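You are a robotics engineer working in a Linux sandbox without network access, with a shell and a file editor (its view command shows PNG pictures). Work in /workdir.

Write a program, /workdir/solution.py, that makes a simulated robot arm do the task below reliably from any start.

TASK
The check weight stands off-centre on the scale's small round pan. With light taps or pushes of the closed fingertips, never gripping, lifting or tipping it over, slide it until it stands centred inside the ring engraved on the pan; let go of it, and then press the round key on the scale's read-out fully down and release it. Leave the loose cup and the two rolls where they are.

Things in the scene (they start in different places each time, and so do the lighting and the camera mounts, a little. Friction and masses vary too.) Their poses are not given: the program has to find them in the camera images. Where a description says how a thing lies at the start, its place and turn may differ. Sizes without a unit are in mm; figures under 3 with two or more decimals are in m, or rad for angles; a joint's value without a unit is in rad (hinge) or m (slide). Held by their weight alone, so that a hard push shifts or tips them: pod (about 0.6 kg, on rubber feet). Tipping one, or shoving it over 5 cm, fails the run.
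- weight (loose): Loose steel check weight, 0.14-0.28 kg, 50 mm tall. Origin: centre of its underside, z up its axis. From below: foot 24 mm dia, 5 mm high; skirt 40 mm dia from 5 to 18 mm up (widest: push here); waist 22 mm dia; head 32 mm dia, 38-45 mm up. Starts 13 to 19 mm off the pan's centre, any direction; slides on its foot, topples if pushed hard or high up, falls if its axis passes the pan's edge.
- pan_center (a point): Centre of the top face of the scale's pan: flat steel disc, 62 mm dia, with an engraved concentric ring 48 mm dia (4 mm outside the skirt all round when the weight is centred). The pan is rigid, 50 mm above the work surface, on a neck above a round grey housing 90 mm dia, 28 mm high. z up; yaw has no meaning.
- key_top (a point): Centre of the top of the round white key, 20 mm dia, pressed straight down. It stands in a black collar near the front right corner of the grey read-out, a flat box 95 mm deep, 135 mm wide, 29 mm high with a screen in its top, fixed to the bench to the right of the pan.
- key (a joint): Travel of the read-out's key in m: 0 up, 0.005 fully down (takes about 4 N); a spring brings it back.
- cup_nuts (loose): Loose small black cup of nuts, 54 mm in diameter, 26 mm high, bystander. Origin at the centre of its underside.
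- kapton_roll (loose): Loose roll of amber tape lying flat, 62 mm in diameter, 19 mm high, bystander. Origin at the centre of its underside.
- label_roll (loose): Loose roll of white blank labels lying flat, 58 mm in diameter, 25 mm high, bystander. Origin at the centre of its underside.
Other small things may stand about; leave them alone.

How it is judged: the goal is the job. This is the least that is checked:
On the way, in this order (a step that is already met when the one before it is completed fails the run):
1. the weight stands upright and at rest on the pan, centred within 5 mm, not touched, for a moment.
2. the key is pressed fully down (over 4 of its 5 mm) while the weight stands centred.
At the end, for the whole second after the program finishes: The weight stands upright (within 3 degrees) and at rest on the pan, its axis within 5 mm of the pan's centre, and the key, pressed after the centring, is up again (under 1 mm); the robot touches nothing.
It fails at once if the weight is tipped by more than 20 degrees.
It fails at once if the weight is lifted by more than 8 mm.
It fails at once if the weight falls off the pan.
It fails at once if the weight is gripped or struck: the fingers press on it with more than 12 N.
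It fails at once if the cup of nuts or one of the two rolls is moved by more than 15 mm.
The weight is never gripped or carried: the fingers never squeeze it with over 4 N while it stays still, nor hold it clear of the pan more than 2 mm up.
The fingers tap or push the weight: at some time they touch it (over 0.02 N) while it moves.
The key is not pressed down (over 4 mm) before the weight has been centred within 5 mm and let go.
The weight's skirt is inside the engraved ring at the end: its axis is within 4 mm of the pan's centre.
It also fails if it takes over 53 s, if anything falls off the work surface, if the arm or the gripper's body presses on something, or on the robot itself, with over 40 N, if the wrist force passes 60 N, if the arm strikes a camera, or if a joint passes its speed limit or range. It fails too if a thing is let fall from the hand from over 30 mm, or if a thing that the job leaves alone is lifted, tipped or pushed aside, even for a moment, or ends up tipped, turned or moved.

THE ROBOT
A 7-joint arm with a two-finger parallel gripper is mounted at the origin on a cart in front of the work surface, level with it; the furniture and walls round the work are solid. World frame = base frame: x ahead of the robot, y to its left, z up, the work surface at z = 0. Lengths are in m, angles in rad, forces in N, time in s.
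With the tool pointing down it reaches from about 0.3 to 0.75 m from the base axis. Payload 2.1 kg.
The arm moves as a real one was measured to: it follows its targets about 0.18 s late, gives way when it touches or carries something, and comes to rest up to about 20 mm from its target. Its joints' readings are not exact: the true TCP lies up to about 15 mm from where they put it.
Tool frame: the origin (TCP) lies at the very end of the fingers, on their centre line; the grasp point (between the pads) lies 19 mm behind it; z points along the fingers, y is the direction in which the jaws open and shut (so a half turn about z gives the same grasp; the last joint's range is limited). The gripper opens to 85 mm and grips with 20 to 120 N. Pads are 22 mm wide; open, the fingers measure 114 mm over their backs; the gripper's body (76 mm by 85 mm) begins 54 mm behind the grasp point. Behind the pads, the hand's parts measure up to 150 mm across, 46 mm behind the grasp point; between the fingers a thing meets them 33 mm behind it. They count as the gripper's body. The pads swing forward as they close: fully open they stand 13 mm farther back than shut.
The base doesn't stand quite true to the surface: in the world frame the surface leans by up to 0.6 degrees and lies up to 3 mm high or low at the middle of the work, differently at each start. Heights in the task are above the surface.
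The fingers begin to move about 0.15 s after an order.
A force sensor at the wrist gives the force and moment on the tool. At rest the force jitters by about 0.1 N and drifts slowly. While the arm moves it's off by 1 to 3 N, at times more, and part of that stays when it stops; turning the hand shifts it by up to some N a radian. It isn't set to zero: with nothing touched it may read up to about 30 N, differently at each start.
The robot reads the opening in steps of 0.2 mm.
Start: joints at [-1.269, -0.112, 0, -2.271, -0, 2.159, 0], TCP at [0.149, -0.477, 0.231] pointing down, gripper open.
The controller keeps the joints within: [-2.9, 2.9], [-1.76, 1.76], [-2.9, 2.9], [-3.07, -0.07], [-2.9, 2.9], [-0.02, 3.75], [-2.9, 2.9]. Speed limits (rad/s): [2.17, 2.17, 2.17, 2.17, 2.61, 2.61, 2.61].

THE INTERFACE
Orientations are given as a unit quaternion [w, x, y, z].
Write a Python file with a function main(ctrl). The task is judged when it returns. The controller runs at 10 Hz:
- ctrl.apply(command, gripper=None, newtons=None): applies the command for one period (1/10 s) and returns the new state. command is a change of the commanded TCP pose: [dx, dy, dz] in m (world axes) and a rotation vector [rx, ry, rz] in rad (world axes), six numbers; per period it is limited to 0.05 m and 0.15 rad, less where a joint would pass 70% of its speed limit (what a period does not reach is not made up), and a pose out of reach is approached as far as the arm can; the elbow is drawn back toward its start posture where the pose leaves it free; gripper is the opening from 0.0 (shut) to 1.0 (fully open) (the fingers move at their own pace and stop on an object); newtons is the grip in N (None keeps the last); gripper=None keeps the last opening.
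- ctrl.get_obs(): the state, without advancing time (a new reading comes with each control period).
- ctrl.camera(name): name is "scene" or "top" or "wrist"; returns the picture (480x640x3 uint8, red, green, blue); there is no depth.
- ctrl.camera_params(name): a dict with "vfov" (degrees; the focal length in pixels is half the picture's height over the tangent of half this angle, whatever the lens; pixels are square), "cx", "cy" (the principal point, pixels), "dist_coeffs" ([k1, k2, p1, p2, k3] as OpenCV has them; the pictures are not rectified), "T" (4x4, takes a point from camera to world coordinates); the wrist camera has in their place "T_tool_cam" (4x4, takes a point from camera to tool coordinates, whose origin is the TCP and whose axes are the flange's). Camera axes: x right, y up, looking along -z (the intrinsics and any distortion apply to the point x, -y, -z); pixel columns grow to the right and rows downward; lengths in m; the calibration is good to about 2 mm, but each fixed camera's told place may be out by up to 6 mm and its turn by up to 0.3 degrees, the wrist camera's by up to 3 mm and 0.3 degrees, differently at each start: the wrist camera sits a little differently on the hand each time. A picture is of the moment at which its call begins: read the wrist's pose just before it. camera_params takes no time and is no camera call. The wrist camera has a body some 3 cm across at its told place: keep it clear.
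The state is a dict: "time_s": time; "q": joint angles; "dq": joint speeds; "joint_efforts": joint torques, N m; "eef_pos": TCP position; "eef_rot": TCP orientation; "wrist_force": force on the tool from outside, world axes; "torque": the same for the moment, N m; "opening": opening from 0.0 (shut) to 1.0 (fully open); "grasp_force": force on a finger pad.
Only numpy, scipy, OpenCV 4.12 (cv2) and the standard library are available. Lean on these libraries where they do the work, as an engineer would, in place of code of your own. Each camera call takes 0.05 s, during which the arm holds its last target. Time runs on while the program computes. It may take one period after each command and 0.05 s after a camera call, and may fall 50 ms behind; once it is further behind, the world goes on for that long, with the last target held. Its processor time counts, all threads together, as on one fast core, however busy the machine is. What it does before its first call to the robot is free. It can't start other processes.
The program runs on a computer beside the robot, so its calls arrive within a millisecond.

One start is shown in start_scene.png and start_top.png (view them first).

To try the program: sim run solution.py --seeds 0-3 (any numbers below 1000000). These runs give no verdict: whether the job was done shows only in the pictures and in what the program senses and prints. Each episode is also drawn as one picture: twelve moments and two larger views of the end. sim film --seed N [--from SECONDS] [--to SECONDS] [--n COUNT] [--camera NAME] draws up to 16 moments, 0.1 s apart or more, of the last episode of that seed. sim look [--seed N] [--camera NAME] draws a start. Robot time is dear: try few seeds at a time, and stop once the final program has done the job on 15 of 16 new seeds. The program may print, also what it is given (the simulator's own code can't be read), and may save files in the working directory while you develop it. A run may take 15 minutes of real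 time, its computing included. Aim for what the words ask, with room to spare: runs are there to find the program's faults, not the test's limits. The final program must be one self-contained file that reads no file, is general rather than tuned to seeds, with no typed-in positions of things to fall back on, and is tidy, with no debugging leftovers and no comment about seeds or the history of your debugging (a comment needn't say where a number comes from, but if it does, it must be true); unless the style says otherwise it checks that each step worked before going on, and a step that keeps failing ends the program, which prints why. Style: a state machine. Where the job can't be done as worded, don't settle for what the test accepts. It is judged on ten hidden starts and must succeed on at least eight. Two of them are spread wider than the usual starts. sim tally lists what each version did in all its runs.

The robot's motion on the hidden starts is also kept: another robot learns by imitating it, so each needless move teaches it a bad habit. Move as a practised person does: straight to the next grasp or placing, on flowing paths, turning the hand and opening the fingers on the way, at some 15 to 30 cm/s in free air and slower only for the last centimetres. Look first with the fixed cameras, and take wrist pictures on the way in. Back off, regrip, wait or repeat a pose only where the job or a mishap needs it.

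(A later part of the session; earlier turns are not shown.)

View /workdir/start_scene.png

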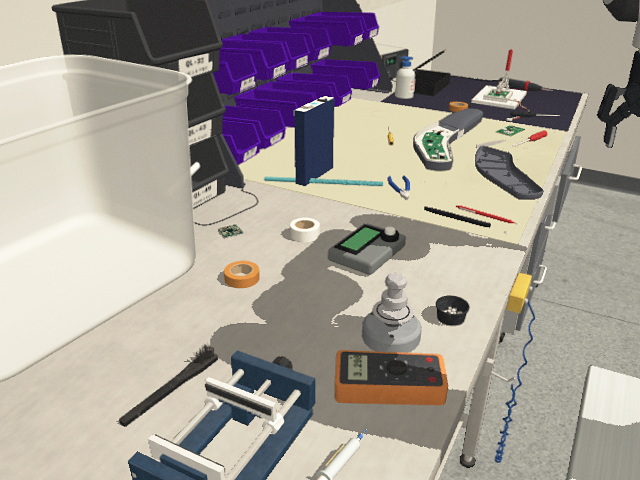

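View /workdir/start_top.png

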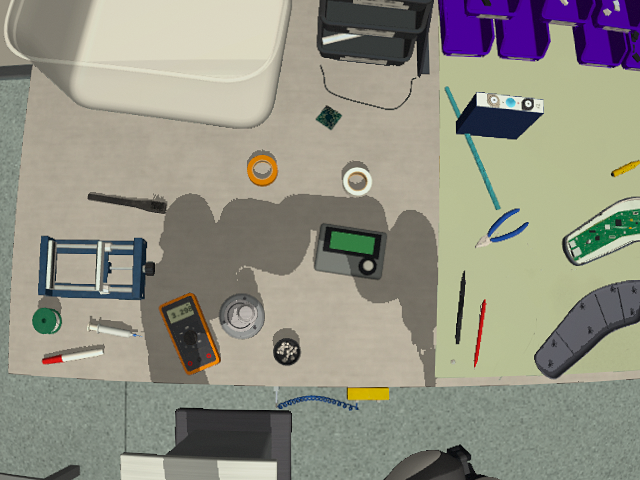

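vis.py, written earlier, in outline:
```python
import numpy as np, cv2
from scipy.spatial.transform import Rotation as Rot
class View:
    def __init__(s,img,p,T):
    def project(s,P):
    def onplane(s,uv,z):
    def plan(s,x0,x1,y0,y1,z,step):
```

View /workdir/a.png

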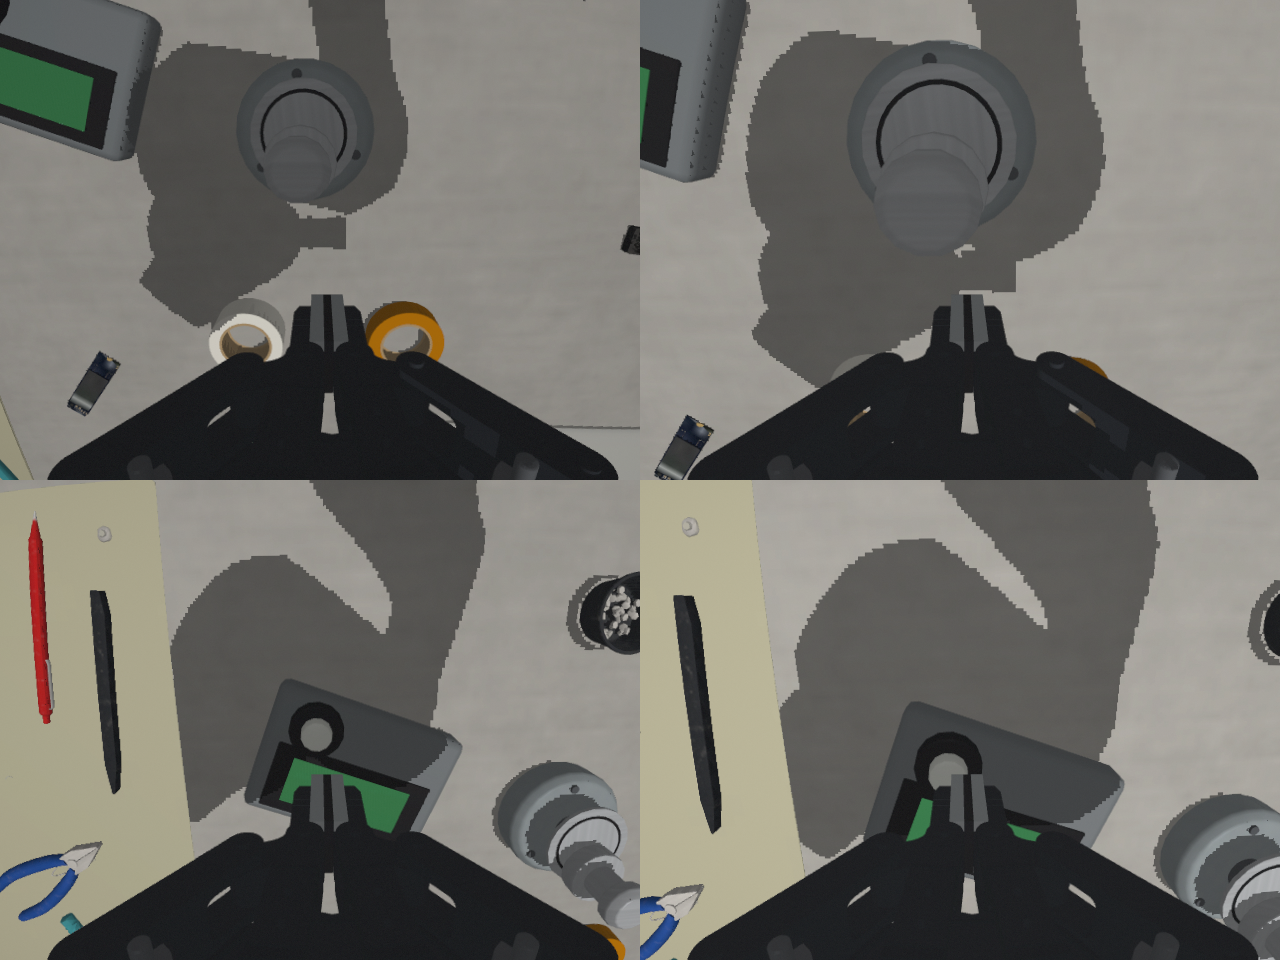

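```bash
cd /workdir; python3 - <<'E'
import pickle,cv2,numpy as np
from vis import *
D=pickle.load(open('d/e0.pk','rb'))
im=D['I'][1][1]
c=im[30:370,180:440].astype(np.float32)
a=cv2.resize(np.clip((c-20)*2.8,0,255),None,fx=3,fy=3,interpolation=cv2.INTER_CUBIC)
g=cv2.GaussianBlur(c.mean(2),(0,0),.8);m=np.hypot(cv2.Sobel(g,-1,1,0),cv2.Sobel(g,-1,0,1))/8
b=cv2.resize(np.clip(m*70,0,255),None,fx=3,fy=3,interpolation=cv2.INTER_CUBIC)
cv2.imwrite('a.png',np.hstack([a,np.dstack([b]*3)])[:,:,::-1])
print(im[190:196,290:300,1])
np.set_printoptions(precision=2,suppress=True,linewidth=200)
q0=D['L'][50]['q']
for o in D['L'][50:205:2]: print('%.2f'%o['time_s'],o['cp']*1e3,(o['q']-q0)*1e3,o['joint_efforts'])
print(q0)
E
```

View /workdir/a.png

```text
[[94 93 92 94 93 93 93 94 94 93]
 [94 93 92 92 93 93 94 93 92 92]
 [91 91 91 91 92 91 92 92 93 93]
 [91 90 91 91 91 91 91 91 92 91]
 [89 89 88 89 90 89 90 89 89 90]
 [88 89 89 90 90 88 88 88 89 89]]
5.20 [ 647. -180.   70.] [0. 0. 0. 0. 0. 0. 0.] [ -0.01 -47.5    1.76  22.08   1.26   3.    -0.52]
5.40 [ 647. -180.   70.] [ 7.13  0.03 -8.09 -0.01  6.12  0.6  -3.73] [ -0.01 -47.62   1.65  22.15   1.27   3.03  -0.5 ]
5.65 [ 648. -180.   70.] [ 14.83   0.03 -16.82  -0.02  12.61   1.13  -7.7 ] [  0.01 -47.71   1.51  22.28   1.23   3.04  -0.5 ]
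5.85 [ 650. -180.   70.] [ 20.05   0.   -22.35  -0.02  16.7    1.29  -9.72] [  0.08 -47.7    1.44  22.73   1.23   3.02  -0.53]
6.05 [ 652. -180.   70.] [ 26.26   0.03 -28.46   0.05  21.22   1.34 -11.54] [  0.03 -47.66   1.28  23.22   1.24   3.02  -0.52]
6.25 [ 654. -180.   70.] [ 32.33   0.02 -34.23   2.25  25.33   1.31 -13.19] [  0.01 -47.1    1.11  23.15   1.23   2.86  -0.49]
6.45 [ 656. -180.   70.] [ 37.83   0.01 -39.58   5.79  29.21   1.32 -14.76] [  0.02 -46.63   1.05  23.2    1.25   2.73  -0.52]
6.65 [ 658. -180.   70.] [ 42.87   1.62 -44.33  10.7   32.66   1.31 -16.08] [  0.03 -46.59   0.94  23.21   1.26   2.59  -0.48]
6.85 [ 660. -180.   70.] [ 47.57   6.65 -48.64  18.31  35.75   1.31 -17.27] [  0.05 -46.92   0.88  23.24   1.26   2.5   -0.51]
7.05 [ 662. -180.   70.] [ 51.89  12.5  -52.56  26.81  38.57   1.31 -18.28] [  0.04 -47.19   0.86  23.31   1.26   2.33  -0.5 ]
7.25 [ 664. -180.   70.] [ 55.88  18.13 -56.1   35.41  41.16   1.35 -19.13] [  0.02 -47.3    0.79  23.35   1.26   2.18  -0.52]
7.45 [ 666. -180.   70.] [ 59.53  23.67 -59.35  43.91  43.52   1.32 -19.86] [ -0.   -47.45   0.69  23.37   1.28   2.03  -0.53]
7.65 [ 667. -180.   70.] [ 62.97  29.25 -62.26  52.49  45.69   1.33 -20.47] [ -0.01 -47.67   0.63  23.36   1.28   1.95  -0.5 ]
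7.85 [ 667. -180.   70.] [ 65.79  32.77 -65.03  57.44  47.76   1.09 -21.39] [ -0.03 -47.82   0.6   23.44   1.27   1.93  -0.49]
8.05 [ 667. -180.   70.] [ 67.84  33.29 -67.49  58.31  49.67   0.88 -22.61] [ -0.   -47.78   0.52  23.42   1.28   1.93  -0.54]
8.30 [ 665. -180.   70.] [ 69.77  33.29 -69.87  58.49  51.53   0.79 -23.87] [ -0.08 -47.89   0.45  23.12   1.26   1.97  -0.49]
8.50 [ 663. -180.   70.] [ 70.78  33.33 -71.83  58.5   53.15   0.76 -25.55] [ -0.03 -47.99   0.44  22.67   1.25   1.95  -0.49]
8.70 [ 661. -180.   70.] [ 71.57  33.33 -73.69  58.51  54.69   0.75 -27.28] [ -0.02 -48.1    0.42  22.19   1.25   2.    -0.52]
8.90 [ 659. -180.   70.] [ 72.33  33.32 -75.45  58.49  56.06   0.76 -28.95] [ -0.02 -48.21   0.36  21.69   1.27   2.03  -0.49]
9.10 [ 657. -180.   70.] [ 72.95  33.3  -77.    58.3   57.32   0.78 -30.45] [ -0.04 -48.41   0.32  21.37   1.27   2.05  -0.5 ]
9.30 [ 655. -180.   70.] [ 73.35  33.31 -78.4   55.93  58.48   0.79 -31.9 ] [ -0.03 -48.95   0.29  21.41   1.28   2.24  -0.53]
9.50 [ 653. -180.   70.] [ 73.64  33.34 -79.61  52.65  59.48   0.76 -33.28] [ -0.03 -49.51   0.32  21.39   1.25   2.38  -0.5 ]
9.70 [ 651. -180.   70.] [ 73.81  33.31 -80.72  49.56  60.38   0.76 -34.64] [ -0.   -49.99   0.29  21.34   1.24   2.54  -0.49]
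9.90 [ 649. -180.   70.] [ 73.93  31.94 -81.76  45.17  61.24   0.76 -35.95] [ -0.03 -50.13   0.3   21.32   1.25   2.64  -0.5 ]
10.10 [ 647. -180.   70.] [ 73.94  27.13 -82.77  37.84  62.04   0.77 -37.22] [  0.   -49.83   0.24  21.26   1.26   2.74  -0.49]
10.30 [ 647. -180.   70.] [ 73.97  21.85 -83.61  30.46  62.76   0.78 -38.27] [  0.08 -49.56   0.25  21.29   1.25   2.85  -0.52]
10.50 [ 647. -180.   70.] [ 74.48  20.   -84.3   28.05  63.34   0.78 -38.64] [ -0.01 -49.53   0.23  21.22   1.23   2.83  -0.53]
10.75 [ 647. -179.   70.] [ 75.34  19.93 -85.1   27.75  63.89   0.77 -38.87] [  0.1  -49.59   0.28  21.21   1.25   2.85  -0.48]
10.95 [ 647. -177.   70.] [ 76.79  19.54 -85.32  26.92  64.43   0.76 -38.9 ] [  0.21 -49.64   0.33  21.23   1.26   2.87  -0.45]
11.15 [ 647. -175.   70.] [ 80.03  18.3  -85.52  24.96  65.13   0.78 -38.88] [  0.03 -49.55   0.22  21.2    1.25   2.91  -0.39]
11.35 [ 647. -173.   70.] [ 83.13  16.76 -85.71  22.67  65.76   0.76 -38.88] [  0.02 -49.49   0.26  21.21   1.27   2.94  -0.32]
11.55 [ 647. -171.   70.] [ 85.86  15.26 -85.92  20.42  66.39   0.75 -38.88] [  0.05 -49.51   0.23  21.18   1.26   2.97  -0.26]
11.75 [ 647. -169.   70.] [ 88.66  13.76 -86.07  18.22  67.     0.79 -38.89] [  0.07 -49.47   0.21  21.2    1.26   3.01  -0.18]
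11.95 [ 647. -167.   70.] [ 91.51  12.36 -86.22  16.07  67.63   0.82 -38.92] [  0.06 -49.41   0.21  21.17   1.28   3.07  -0.11]
12.15 [ 647. -165.   70.] [ 94.36  10.97 -86.37  13.72  68.22   1.59 -38.89] [  0.06 -49.34   0.19  21.16   1.24   3.02  -0.07]
12.35 [ 647. -163.   70.] [ 97.16   9.61 -86.52  11.31  68.85   2.58 -38.9 ] [  0.06 -49.28   0.21  21.16   1.26   3.04  -0.  ]
12.55 [ 647. -161.   70.] [ 99.99   8.29 -86.65   8.99  69.44   3.57 -38.88] [  0.04 -49.27   0.18  21.16   1.26   3.03   0.08]
12.75 [ 647. -160.   70.] [102.8    6.94 -86.78   6.62  70.06   4.53 -38.91] [ -0.06 -49.23   0.1   21.16   1.24   3.01   0.14]
12.95 [ 647. -160.   70.] [104.53   6.05 -87.16   5.28  70.45   4.97 -38.87] [ -0.08 -49.2    0.06  21.14   1.25   3.06   0.1 ]
13.15 [ 647. -160.   70.] [104.6    5.88 -87.69   5.06  70.68   5.04 -38.88] [  0.02 -49.18   0.14  21.14   1.23   3.03   0.09]
13.40 [ 647. -162.   70.] [104.66   5.91 -88.34   5.06  70.99   5.06 -38.87] [ -0.19 -49.19  -0.    21.2    1.25   3.05   0.04]
13.60 [ 647. -164.   70.] [104.6    5.88 -90.6    5.06  71.23   5.06 -38.87] [ -0.3  -49.18   0.05  21.33   1.26   3.    -0.03]
13.80 [ 647. -166.   70.] [104.67   5.89 -93.19   5.07  71.53   5.07 -38.9 ] [ -0.48 -49.14   0.03  21.47   1.24   3.    -0.06]
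14.00 [ 647. -168.   70.] [104.63   5.87 -95.58   5.07  71.75   5.07 -38.89] [ -0.69 -49.12  -0.03  21.59   1.24   3.03  -0.16]
14.20 [ 647. -170.   70.] [104.65   5.92 -97.95   5.04  71.93   5.08 -38.91] [ -0.92 -49.15  -0.06  21.7    1.24   3.01  -0.21]
14.40 [ 647. -172.   70.] [ 104.65    5.87 -100.34    5.04   72.11    5.06  -38.87] [ -1.11 -49.13  -0.12  21.82   1.25   3.02  -0.25]
14.60 [ 647. -174.   70.] [ 104.62    5.88 -102.67    5.06   72.28    5.07  -38.88] [ -1.3  -49.1   -0.16  21.96   1.25   3.    -0.31]
14.80 [ 647. -176.   70.] [ 104.64    5.89 -104.97    5.06   72.36    5.05  -38.9 ] [ -1.49 -49.08  -0.23  22.09   1.25   3.03  -0.36]
15.00 [ 647. -178.   70.] [ 103.73    5.86 -106.46    5.04   72.39    5.09  -38.87] [ -1.6  -49.02  -0.33  22.22   1.23   3.    -0.44]
15.20 [ 647. -180.   70.] [ 101.39    5.89 -106.92    5.05   72.43    5.08  -38.89] [ -1.58 -49.01  -0.3   22.33   1.22   3.01  -0.51]
15.40 [ 647. -180.   70.] [  99.04    5.89 -107.1     5.06   72.36    5.06  -40.27] [ -1.33 -49.02  -0.15  22.37   1.25   3.01  -0.49]
15.60 [ 647. -180.   70.] [  98.64    5.88 -107.13    5.03   72.38    5.06  -40.5 ] [ -1.38 -48.98  -0.17  22.4    1.24   3.03  -0.5 ]
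15.85 [ 647. -180.   71.] [  98.64    5.88 -107.12    5.07   72.36    5.09  -40.5 ] [ -1.39 -49.08  -0.13  22.46   1.2    3.01  -0.56]
16.05 [ 647. -180.   73.] [  98.63    5.35 -107.1     5.06   72.38    5.06  -40.47] [ -1.4  -49.4   -0.13  22.61   1.26   2.92  -0.5 ]
16.25 [ 647. -180.   75.] [  98.63    2.69 -107.1     5.06   72.38    5.06  -40.48] [ -1.37 -49.21  -0.13  22.51   1.22   2.79  -0.52]
16.45 [ 647. -180.   77.] [  98.65   -0.53 -107.12    5.01   72.39    5.07  -40.48] [ -1.4  -49.11  -0.16  22.48   1.21   2.64  -0.5 ]
16.65 [ 647. -180.   79.] [  98.65   -3.31 -107.11    5.04   72.36    5.07  -40.49] [ -1.42 -49.12  -0.13  22.46   1.23   2.52  -0.49]
16.85 [ 647. -180.   81.] [  98.62   -5.99 -107.13    5.03   72.38    5.05  -40.5 ] [ -1.38 -49.11  -0.12  22.48   1.22   2.35  -0.51]
17.05 [ 647. -180.   83.] [  98.64   -8.75 -107.13    5.03   72.37    5.07  -40.48] [ -1.38 -49.04  -0.13  22.51   1.2    2.25  -0.5 ]
17.25 [ 647. -180.   85.] [  98.61  -11.53 -107.13    5.03   72.38    5.08  -40.5 ] [ -1.41 -49.03  -0.13  22.52   1.2    2.16  -0.52]
17.45 [ 647. -180.   87.] [  98.62  -14.29 -107.14    5.07   72.37    5.08  -40.47] [ -1.39 -48.99  -0.12  22.52   1.24   1.99  -0.49]
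17.65 [ 647. -180.   89.] [  98.65  -17.14 -107.1     5.07   72.39    4.23  -40.49] [ -1.41 -49.01  -0.13  22.56   1.24   1.94  -0.52]
17.85 [ 647. -180.   90.] [  98.66  -20.45 -107.11    5.03   72.39    1.08  -40.5 ] [ -1.4  -48.84  -0.09  22.6    1.21   1.93  -0.5 ]
18.05 [ 647. -180.   90.] [  98.63  -22.48 -107.09    5.06   72.38   -0.68  -40.47] [ -1.38 -48.67  -0.12  22.5    1.2    1.93  -0.49]
18.25 [ 647. -180.   90.] [  98.61  -22.53 -107.09    5.06   72.37   -0.82  -40.52] [ -1.38 -48.73  -0.11  22.56   1.21   1.97  -0.48]
18.50 [ 647. -180.   88.] [  98.66  -22.49 -107.12    5.05   72.39   -0.85  -40.46] [ -1.4  -48.33  -0.11  22.3    1.26   1.95  -0.52]
18.70 [ 647. -180.   86.] [  98.65  -22.49 -107.11    5.07   72.38   -0.83  -40.48] [ -1.41 -47.72  -0.12  21.92   1.23   2.    -0.53]
18.90 [ 647. -180.   84.] [  98.61  -22.5  -107.14    5.04   72.4    -0.83  -40.45] [ -1.4  -47.08  -0.13  21.57   1.21   1.99  -0.49]
19.10 [ 647. -180.   82.] [  98.62  -22.53 -107.12    4.61   72.38   -0.83  -40.48] [ -1.41 -46.58  -0.14  21.4    1.23   2.08  -0.48]
19.30 [ 647. -180.   80.] [  98.66  -22.2  -107.12    2.68   72.39   -0.84  -40.48] [ -1.39 -46.38  -0.12  21.42   1.2    2.22  -0.5 ]
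19.50 [ 647. -180.   78.] [  98.65  -19.95 -107.11    2.17   72.38   -0.83  -40.46] [ -1.39 -46.5   -0.12  21.39   1.21   2.34  -0.51]
19.70 [ 647. -180.   76.] [  98.65  -16.97 -107.15    2.16   72.37   -0.85  -40.49] [ -1.38 -46.59  -0.13  21.42   1.21   2.45  -0.5 ]
19.90 [ 647. -180.   74.] [  98.62  -14.14 -107.11    2.21   72.39   -0.83  -40.46] [ -1.43 -46.62  -0.12  21.47   1.2    2.62  -0.52]
20.10 [ 647. -180.   72.] [  98.66  -11.42 -107.13    2.18   72.36   -0.84  -40.48] [ -1.42 -46.63  -0.1   21.43   1.18   2.7   -0.5 ]
20.30 [ 647. -180.   70.] [  98.64   -8.64 -107.12    2.19   72.39   -0.83  -40.49] [ -1.42 -46.65  -0.09  21.45   1.19   2.86  -0.52]
20.50 [ 647. -180.   70.] [  98.65   -6.14 -107.12    2.15   72.37   -0.83  -40.46] [ -1.42 -46.89  -0.09  21.58   1.2    2.96  -0.5 ]
20.70 [ 647. -180.   70.] [  98.65   -5.69 -107.14    2.18   72.37   -0.83  -40.5 ] [ -1.41 -46.82  -0.08  21.52   1.21   2.91  -0.51]
20.95 [ 647.   -180.     72.58] [  98.66   -5.72 -107.13    2.18   72.41   -0.85  -40.47] [ -1.42 -47.1   -0.08  21.7    1.19   2.91  -0.51]
[-0.36  0.6   0.11 -1.72 -0.09  2.3  -0.2 ]
[ WARN:0@0.204] global loadsave.cpp:1063 imwrite_ Unsupported depth image for selected encoder is fallbacked to CV_8U.
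```

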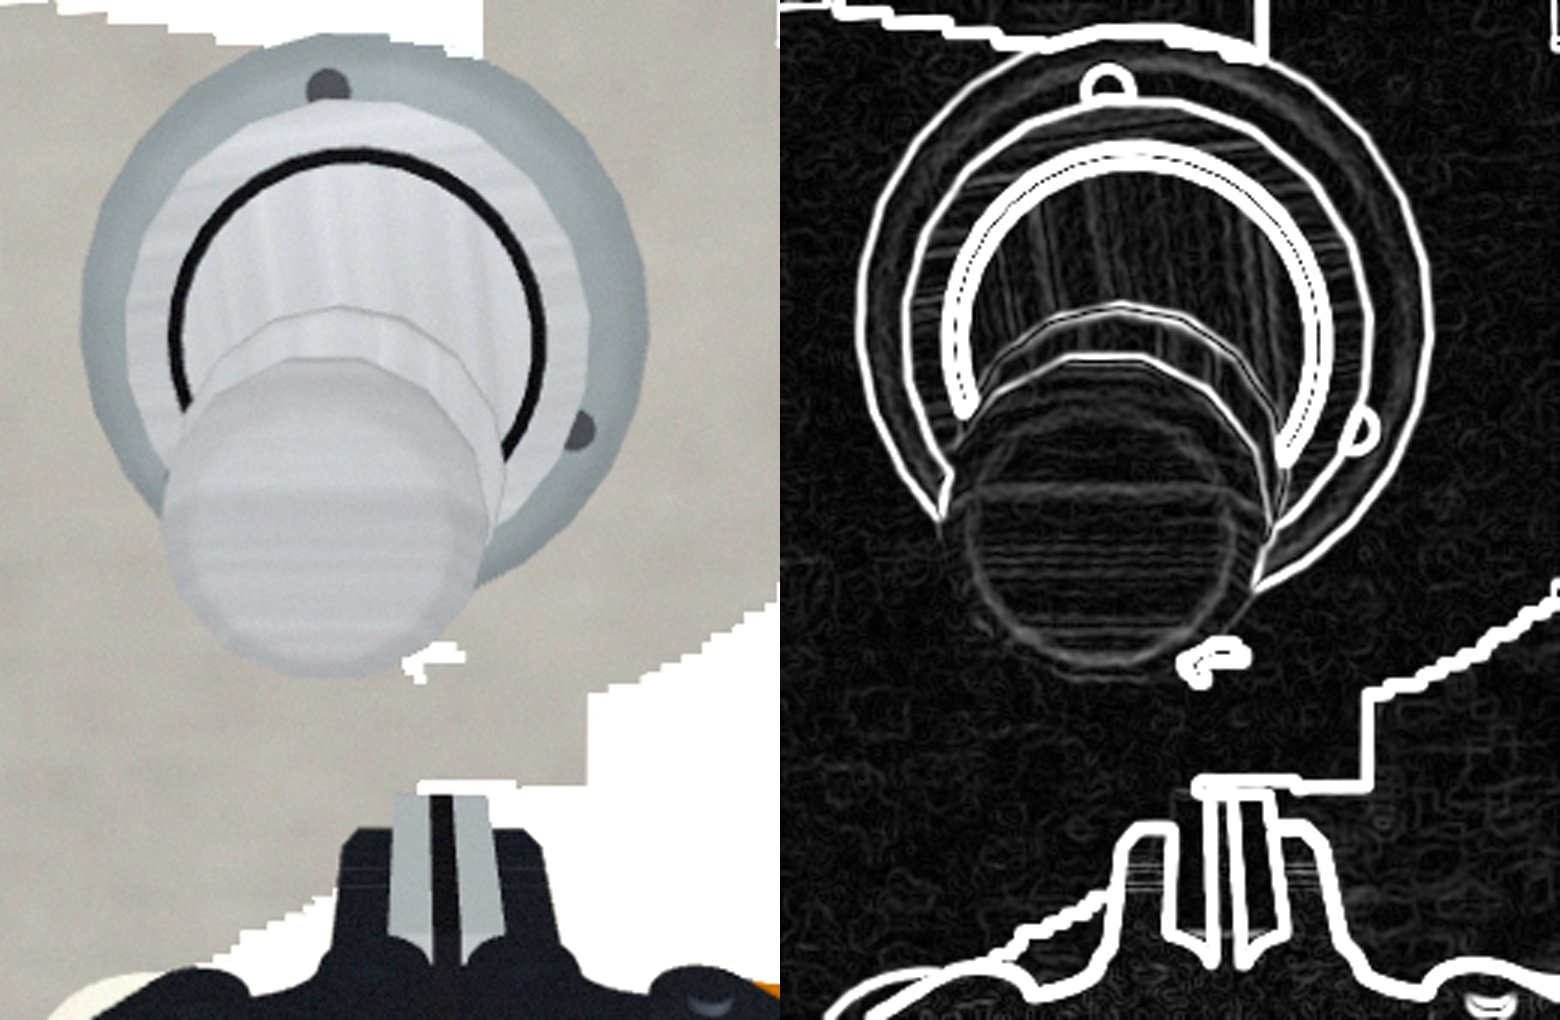

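```bash
cd /workdir; cat > k.py <<'E'
import pickle,cv2,numpy as np
from vis import *
from scipy.optimize import least_squares
np.set_printoptions(precision=4,suppress=True,linewidth=200)
DH=[(0,.333,0),(0,0,-1),(0,.316,1),(.0825,0,1),(-.0825,.384,-1),(0,0,1),(.088,.107,1)]
def fk(q):
    T=np.eye(4)
    for (a,d,al),t in zip(DH,q):
        ca,sa=np.cos(al*np.pi/2),np.sin(al*np.pi/2);c,s=np.cos(t),np.sin(t)
        T=T@np.array([[c,-s,0,a],[s*ca,c*ca,-sa,-d*sa],[s*sa,c*sa,ca,d*ca],[0,0,0,1]])
    return T
def TT(o):
    T=np.eye(4);T[:3,:3]=Rot.from_quat(o['eef_rot'],scalar_first=True).as_matrix();T[:3,3]=o['eef_pos'];return T
D=pickle.load(open('d/e0.pk','rb'))
for o in D['L'][::80]: X=np.linalg.inv(fk(o['q']))@TT(o);print(X[:3].ravel())
print([ (round(o['time_s'],2),round(o['opening'],3)) for o in D['L'][:16]])
for r in (.42,.5,.6,.72):
  for roll in (-20,-10,0,10,20):
    R=Rot.from_euler('xxz',[180,roll,180],degrees=True).as_matrix()
    def f(x):
        T=fk(np.insert(x,2,0))@X; return np.r_[T[:3,3]-[r,0,.058],Rot.from_matrix(T[:3,:3]@R.T).as_rotvec()]
    s=least_squares(f,[0,.4,-2,0,2.3,3]);print(r,roll,s.x,s.cost)
# ring radius / pan edge by multi-view
from scipy.ndimage import map_coordinates
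for o,im in D['I'][:8]:
    v=View(im,D['wp'],TT(o)@D['wp']['T_tool_cam']); g=im.mean(2)
    if o is D['I'][0][0]: c=v.onplane([[304,132]],.05)[0]
    th=np.radians(np.arange(85,276,5)); e=np.c_[np.cos(th),np.sin(th),0*th]
    for it in range(4):
        rr=np.arange(.019,.029,.0001)
        uv=v.project(c+e[:,None]*rr[:,None]); p=map_coordinates(g,[uv[...,1],uv[...,0]],order=1)
        w=np.clip((np.median(p,1)[:,None]-p)/(np.median(p,1)-p.min(1))[:,None],0,1); w[w<.15]=0; r=(w*rr).sum(1)/w.sum(1)
        m=v.project(c+e*r[:,None])
        def f(x): return np.linalg.norm(v.onplane(m,x[2])-x,axis=1)-.024
        s=least_squares(f,c);c=s.x
    rr=np.arange(.028,.034,.0001);uv=v.project(c+e[:,None]*rr[:,None]); p=map_coordinates(g,[uv[...,1],uv[...,0]],order=1)
    d=abs(np.gradient(p.mean(0)));d[d<d.max()*.3]=0
    print(o['eef_pos'],c,'rms',s.fun.std()*1e3,'w',w.sum(1).mean()*.1,'edge',(d*rr).sum()/d.sum()*1e3)
Tc=D['wp']['T_tool_cam'];v=View(None,D['wp'],Tc);print(v.project(np.array([[-.011,0,0],[-.011,.0065,0],[-.011,-.0065,0]])))
print(D['I'][1][1][291:299,306:348:1,1])
# key height
for i in range(12):
    F=pickle.load(open('d/f%d.pk'%i,'rb'));t=View(F['top'],F['top_p'],F['top_p']['T']);s=View(F['scene'],F['scene_p'],F['scene_p']['T'])
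    p,k,_=coarse(t)
    if i<4:
        ims=[s.plan(k[0]-.03,k[0]+.03,k[1]-.04,k[1]+.04,.04,.0002)]
        u=s.project(np.r_[k,.035]); print(np.linalg.norm(s.project(np.r_[k,.045])-u),'px per 10mm')
        cv2.imwrite('k%d.png'%i,cv2.resize(cv2.getRectSubPix(s.img,(40,40),tuple(np.round(u)+.5)),None,fx=10,fy=10,interpolation=cv2.INTER_NEAREST)[:,:,::-1])
cv2.imwrite('a.png',np.hstack([cv2.imread('k%d.png'%i) for i in range(4)]))
E
python3 k.py
```

View /workdir/a.png

```text
[ 1.      0.     -0.     -0.     -0.      1.     -0.     -0.      0.      0.      1.      0.1734]
[ 1.     -0.      0.      0.      0.      1.     -0.     -0.     -0.      0.      1.      0.1734]
[ 1.     -0.      0.      0.      0.      1.     -0.     -0.     -0.      0.      1.      0.1734]
[ 1.     -0.      0.      0.      0.      1.     -0.     -0.     -0.      0.      1.      0.1734]
[(0.15, 0.999), (0.25, 0.934), (0.35, 0.776), (0.45, 0.603), (0.55, 0.424), (0.65, 0.235), (0.75, 0.054), (0.85, 0.0), (0.95, 0.0), (1.05, 0.0), (1.15, 0.0), (1.25, 0.0), (1.35, 0.0), (1.45, 0.0), (1.55, 0.0), (1.65, 0.0)]
Traceback (most recent call last):
  File "/workdir/k.py", line 19, in <module>
    R=Rot.from_euler('xxz',[180,roll,180],degrees=True).as_matrix()
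      ~~~~~~~~~~~~~~^^^^^^^^^^^^^^^^^^^^^^^^^^^^^^^^^^^
  File "scipy/spatial/transform/_rotation.pyx", line 1423, in scipy.spatial.transform._rotation.Rotation.from_euler
ValueError: Expected consecutive axes to be different, got xxz
```

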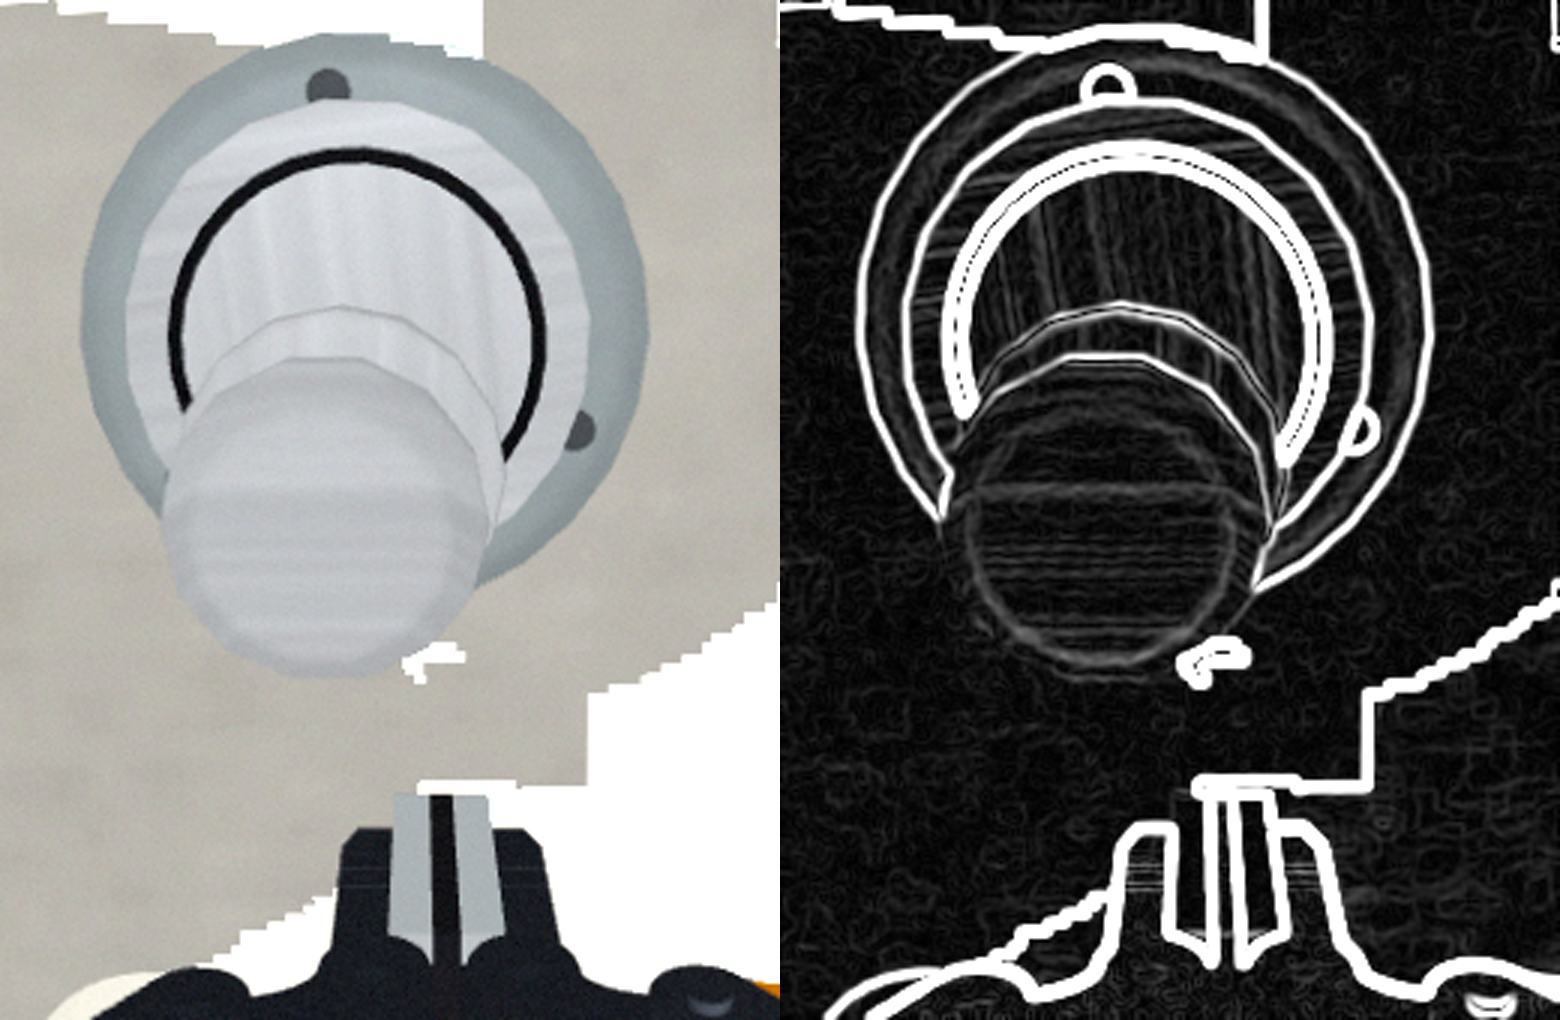

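```bash
cd /workdir; sed -i "s/'xxz',\[180,roll,180\]/'xz',[180+roll,180]/" k.py; python3 k.py | tail -n +6
```

View /workdir/a.png

```text
0.42 -20 [-0.1273  0.0667 -2.5958  0.6235  2.5216  2.4767] 1.897567383693604e-27
0.42 -10 [-0.0496  0.0328 -2.6443  0.3687  2.6396  2.7646] 7.337332750154754e-17
0.42 0 [ 0.      0.0214 -2.6655  0.      2.6869  3.1416] 5.633905819206127e-26
0.42 10 [ 0.0496  0.0328 -2.6443 -0.3687  2.6396  3.5186] 5.5699326086708796e-30
0.42 20 [ 0.1273  0.0667 -2.5958 -0.6235  2.5216  3.8065] 8.27707014446405e-25
0.5 -20 [-0.1173  0.2426 -2.3401  0.5681  2.4583  2.5572] 3.2370689303754115e-17
0.5 -10 [-0.0505  0.2127 -2.3834  0.3228  2.5631  2.8172] 6.094872622209442e-21
0.5 0 [ 0.      0.2027 -2.401   0.      2.6037  3.1416] 4.188873541894782e-30
0.5 10 [ 0.0505  0.2127 -2.3834 -0.3228  2.5631  3.466 ] 4.3702033969851464e-18
0.5 20 [ 0.1173  0.2426 -2.3401 -0.5681  2.4583  3.726 ] 6.976736380130252e-31
0.6 -20 [-0.1104  0.4678 -1.9802  0.495   2.344   2.6636] 6.845275774905374e-23
0.6 -10 [-0.0515  0.4399 -2.0185  0.2692  2.4312  2.8831] 5.615380478126688e-29
0.6 0 [-0.      0.4306 -2.0329 -0.      2.4636  3.1416] 7.571290564346217e-19
0.6 10 [ 0.0515  0.4399 -2.0185 -0.2692  2.4312  3.4001] 2.890161593502072e-23
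0.6 20 [ 0.1104  0.4678 -1.9802 -0.495   2.344   3.6196] 7.33361397943037e-19
0.72 -20 [-0.1065  0.7964 -1.415   0.4135  2.1324  2.7988] 3.2678539090796437e-19
0.72 -10 [-0.0521  0.7664 -1.4539  0.2161  2.1999  2.9602] 2.7844284780986004e-23
0.72 0 [-0.      0.7564 -1.4674 -0.      2.2238  3.1416] 2.9243276360068085e-24
0.72 10 [ 0.0521  0.7664 -1.4539 -0.2161  2.1999  3.323 ] 3.102340443478236e-22
0.72 20 [ 0.1065  0.7964 -1.415  -0.4135  2.1324  3.4844] 9.037907673681794e-18
[ 0.644  -0.1806  0.1351] [ 0.5733 -0.1924  0.0629] rms 0.051885859855457385 w 1.8077473407022655 edge 30.57087285438119
[ 0.6438 -0.1806  0.066 ] [ 0.5732 -0.1905  0.0628] rms 0.036196971921946194 w 1.8200068507770255 edge 30.553995003406314
[ 0.6628 -0.1804  0.0672] [ 0.5733 -0.1905  0.0631] rms 0.03805539180016765 w 1.8087312090131549 edge 32.594036250078126
[ 0.6508 -0.1825  0.063 ] [ 0.5732 -0.1903  0.063 ] rms 0.04002886715678574 w 1.8336826590360547 edge 31.068769481945882
[ 0.6499 -0.1626  0.0632] [ 0.5737 -0.19    0.0636] rms 0.05053484864090773 w 1.8185528230718508 edge 30.51139866008466
[ 0.6454 -0.1794  0.0631] [ 0.5733 -0.1901  0.0631] rms 0.037702070094251146 w 1.836582434340391 edge 30.510187152881166
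[ 0.651  -0.181   0.0817] [ 0.5733 -0.1906  0.0632] rms 0.03645510515424852 w 1.8370976430908827 edge 30.544405611168056
[ 0.6454 -0.1795  0.0692] [ 0.5733 -0.1903  0.0631] rms 0.03716093950083092 w 1.838253491135214 edge 30.524565388359832
[[325.306  286.4247]
 [310.39   286.4303]
 [340.2183 286.4077]]
[[ 85  85  85  84  86  85  85  86  86  85  85  84  85 137 156 157 156 156 155 155 155 155 154 156 155 155 156 155 155 155 156 156 157 157 157 158 158 159 157 157 158 157]
 [ 85  85  86  86  85  85  86  84  85  85  84  84  86 153 157 157 157 156 155 155 156 153 155 154 155 155 155 155 155 156 156 157 157 157 157 158 159 158 157 158 157 158]
 [ 85  86  84  84  84  85  85  85  85  87  85  84  85 153 157 156 157 157 157 156 157 156 156 155 156 154 155 155 156 156 157 156 157 157 157 159 159 158 157 157 158 157]
 [ 85  84  86  85  86  83  82  81  83  81  82  82  81 111 112 113 111  98  96  95  96  95  95  96  97 110 111 111 111 112 111 113 112 112 111 111 133 158 156 157 158 156]
 [ 85  84  84  86  85  83  84  84  83  82  83  83  84  83  82  83  83  45  26  27  28  26  26  28  40  82  83  82  82  84  83  84  83  84  84  83 108 157 158 157 156 156]
 [ 85  86  85  85  84  84  85  83  83  86  85  84  85  85  82  85  85  47  26  26  28  29  27  27  31  82  83  83  83  84  85  84  84  85  83  84  90 157 158 157 158 158]
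 [ 87  85  85  86  85  84  84  85  85  84  84  84  85  84  84  84  84  46  29  30  29  24  28  29  28  83  84  84  84  84  84  84  84  84  83  85  83 156 158 157 156 157]
 [ 86  85  85  85  85  84  83  84  84  84  84  84  84  84  85  83  84  47  28  28  25  25  25  24  28  82  84  85  86  84  83  85  84  85  85  83  85 144 157 157 158 157]]
4.712085060136784 px per 10mm
4.604654781742032 px per 10mm
4.782033413302408 px per 10mm
4.695306446238889 px per 10mm
```

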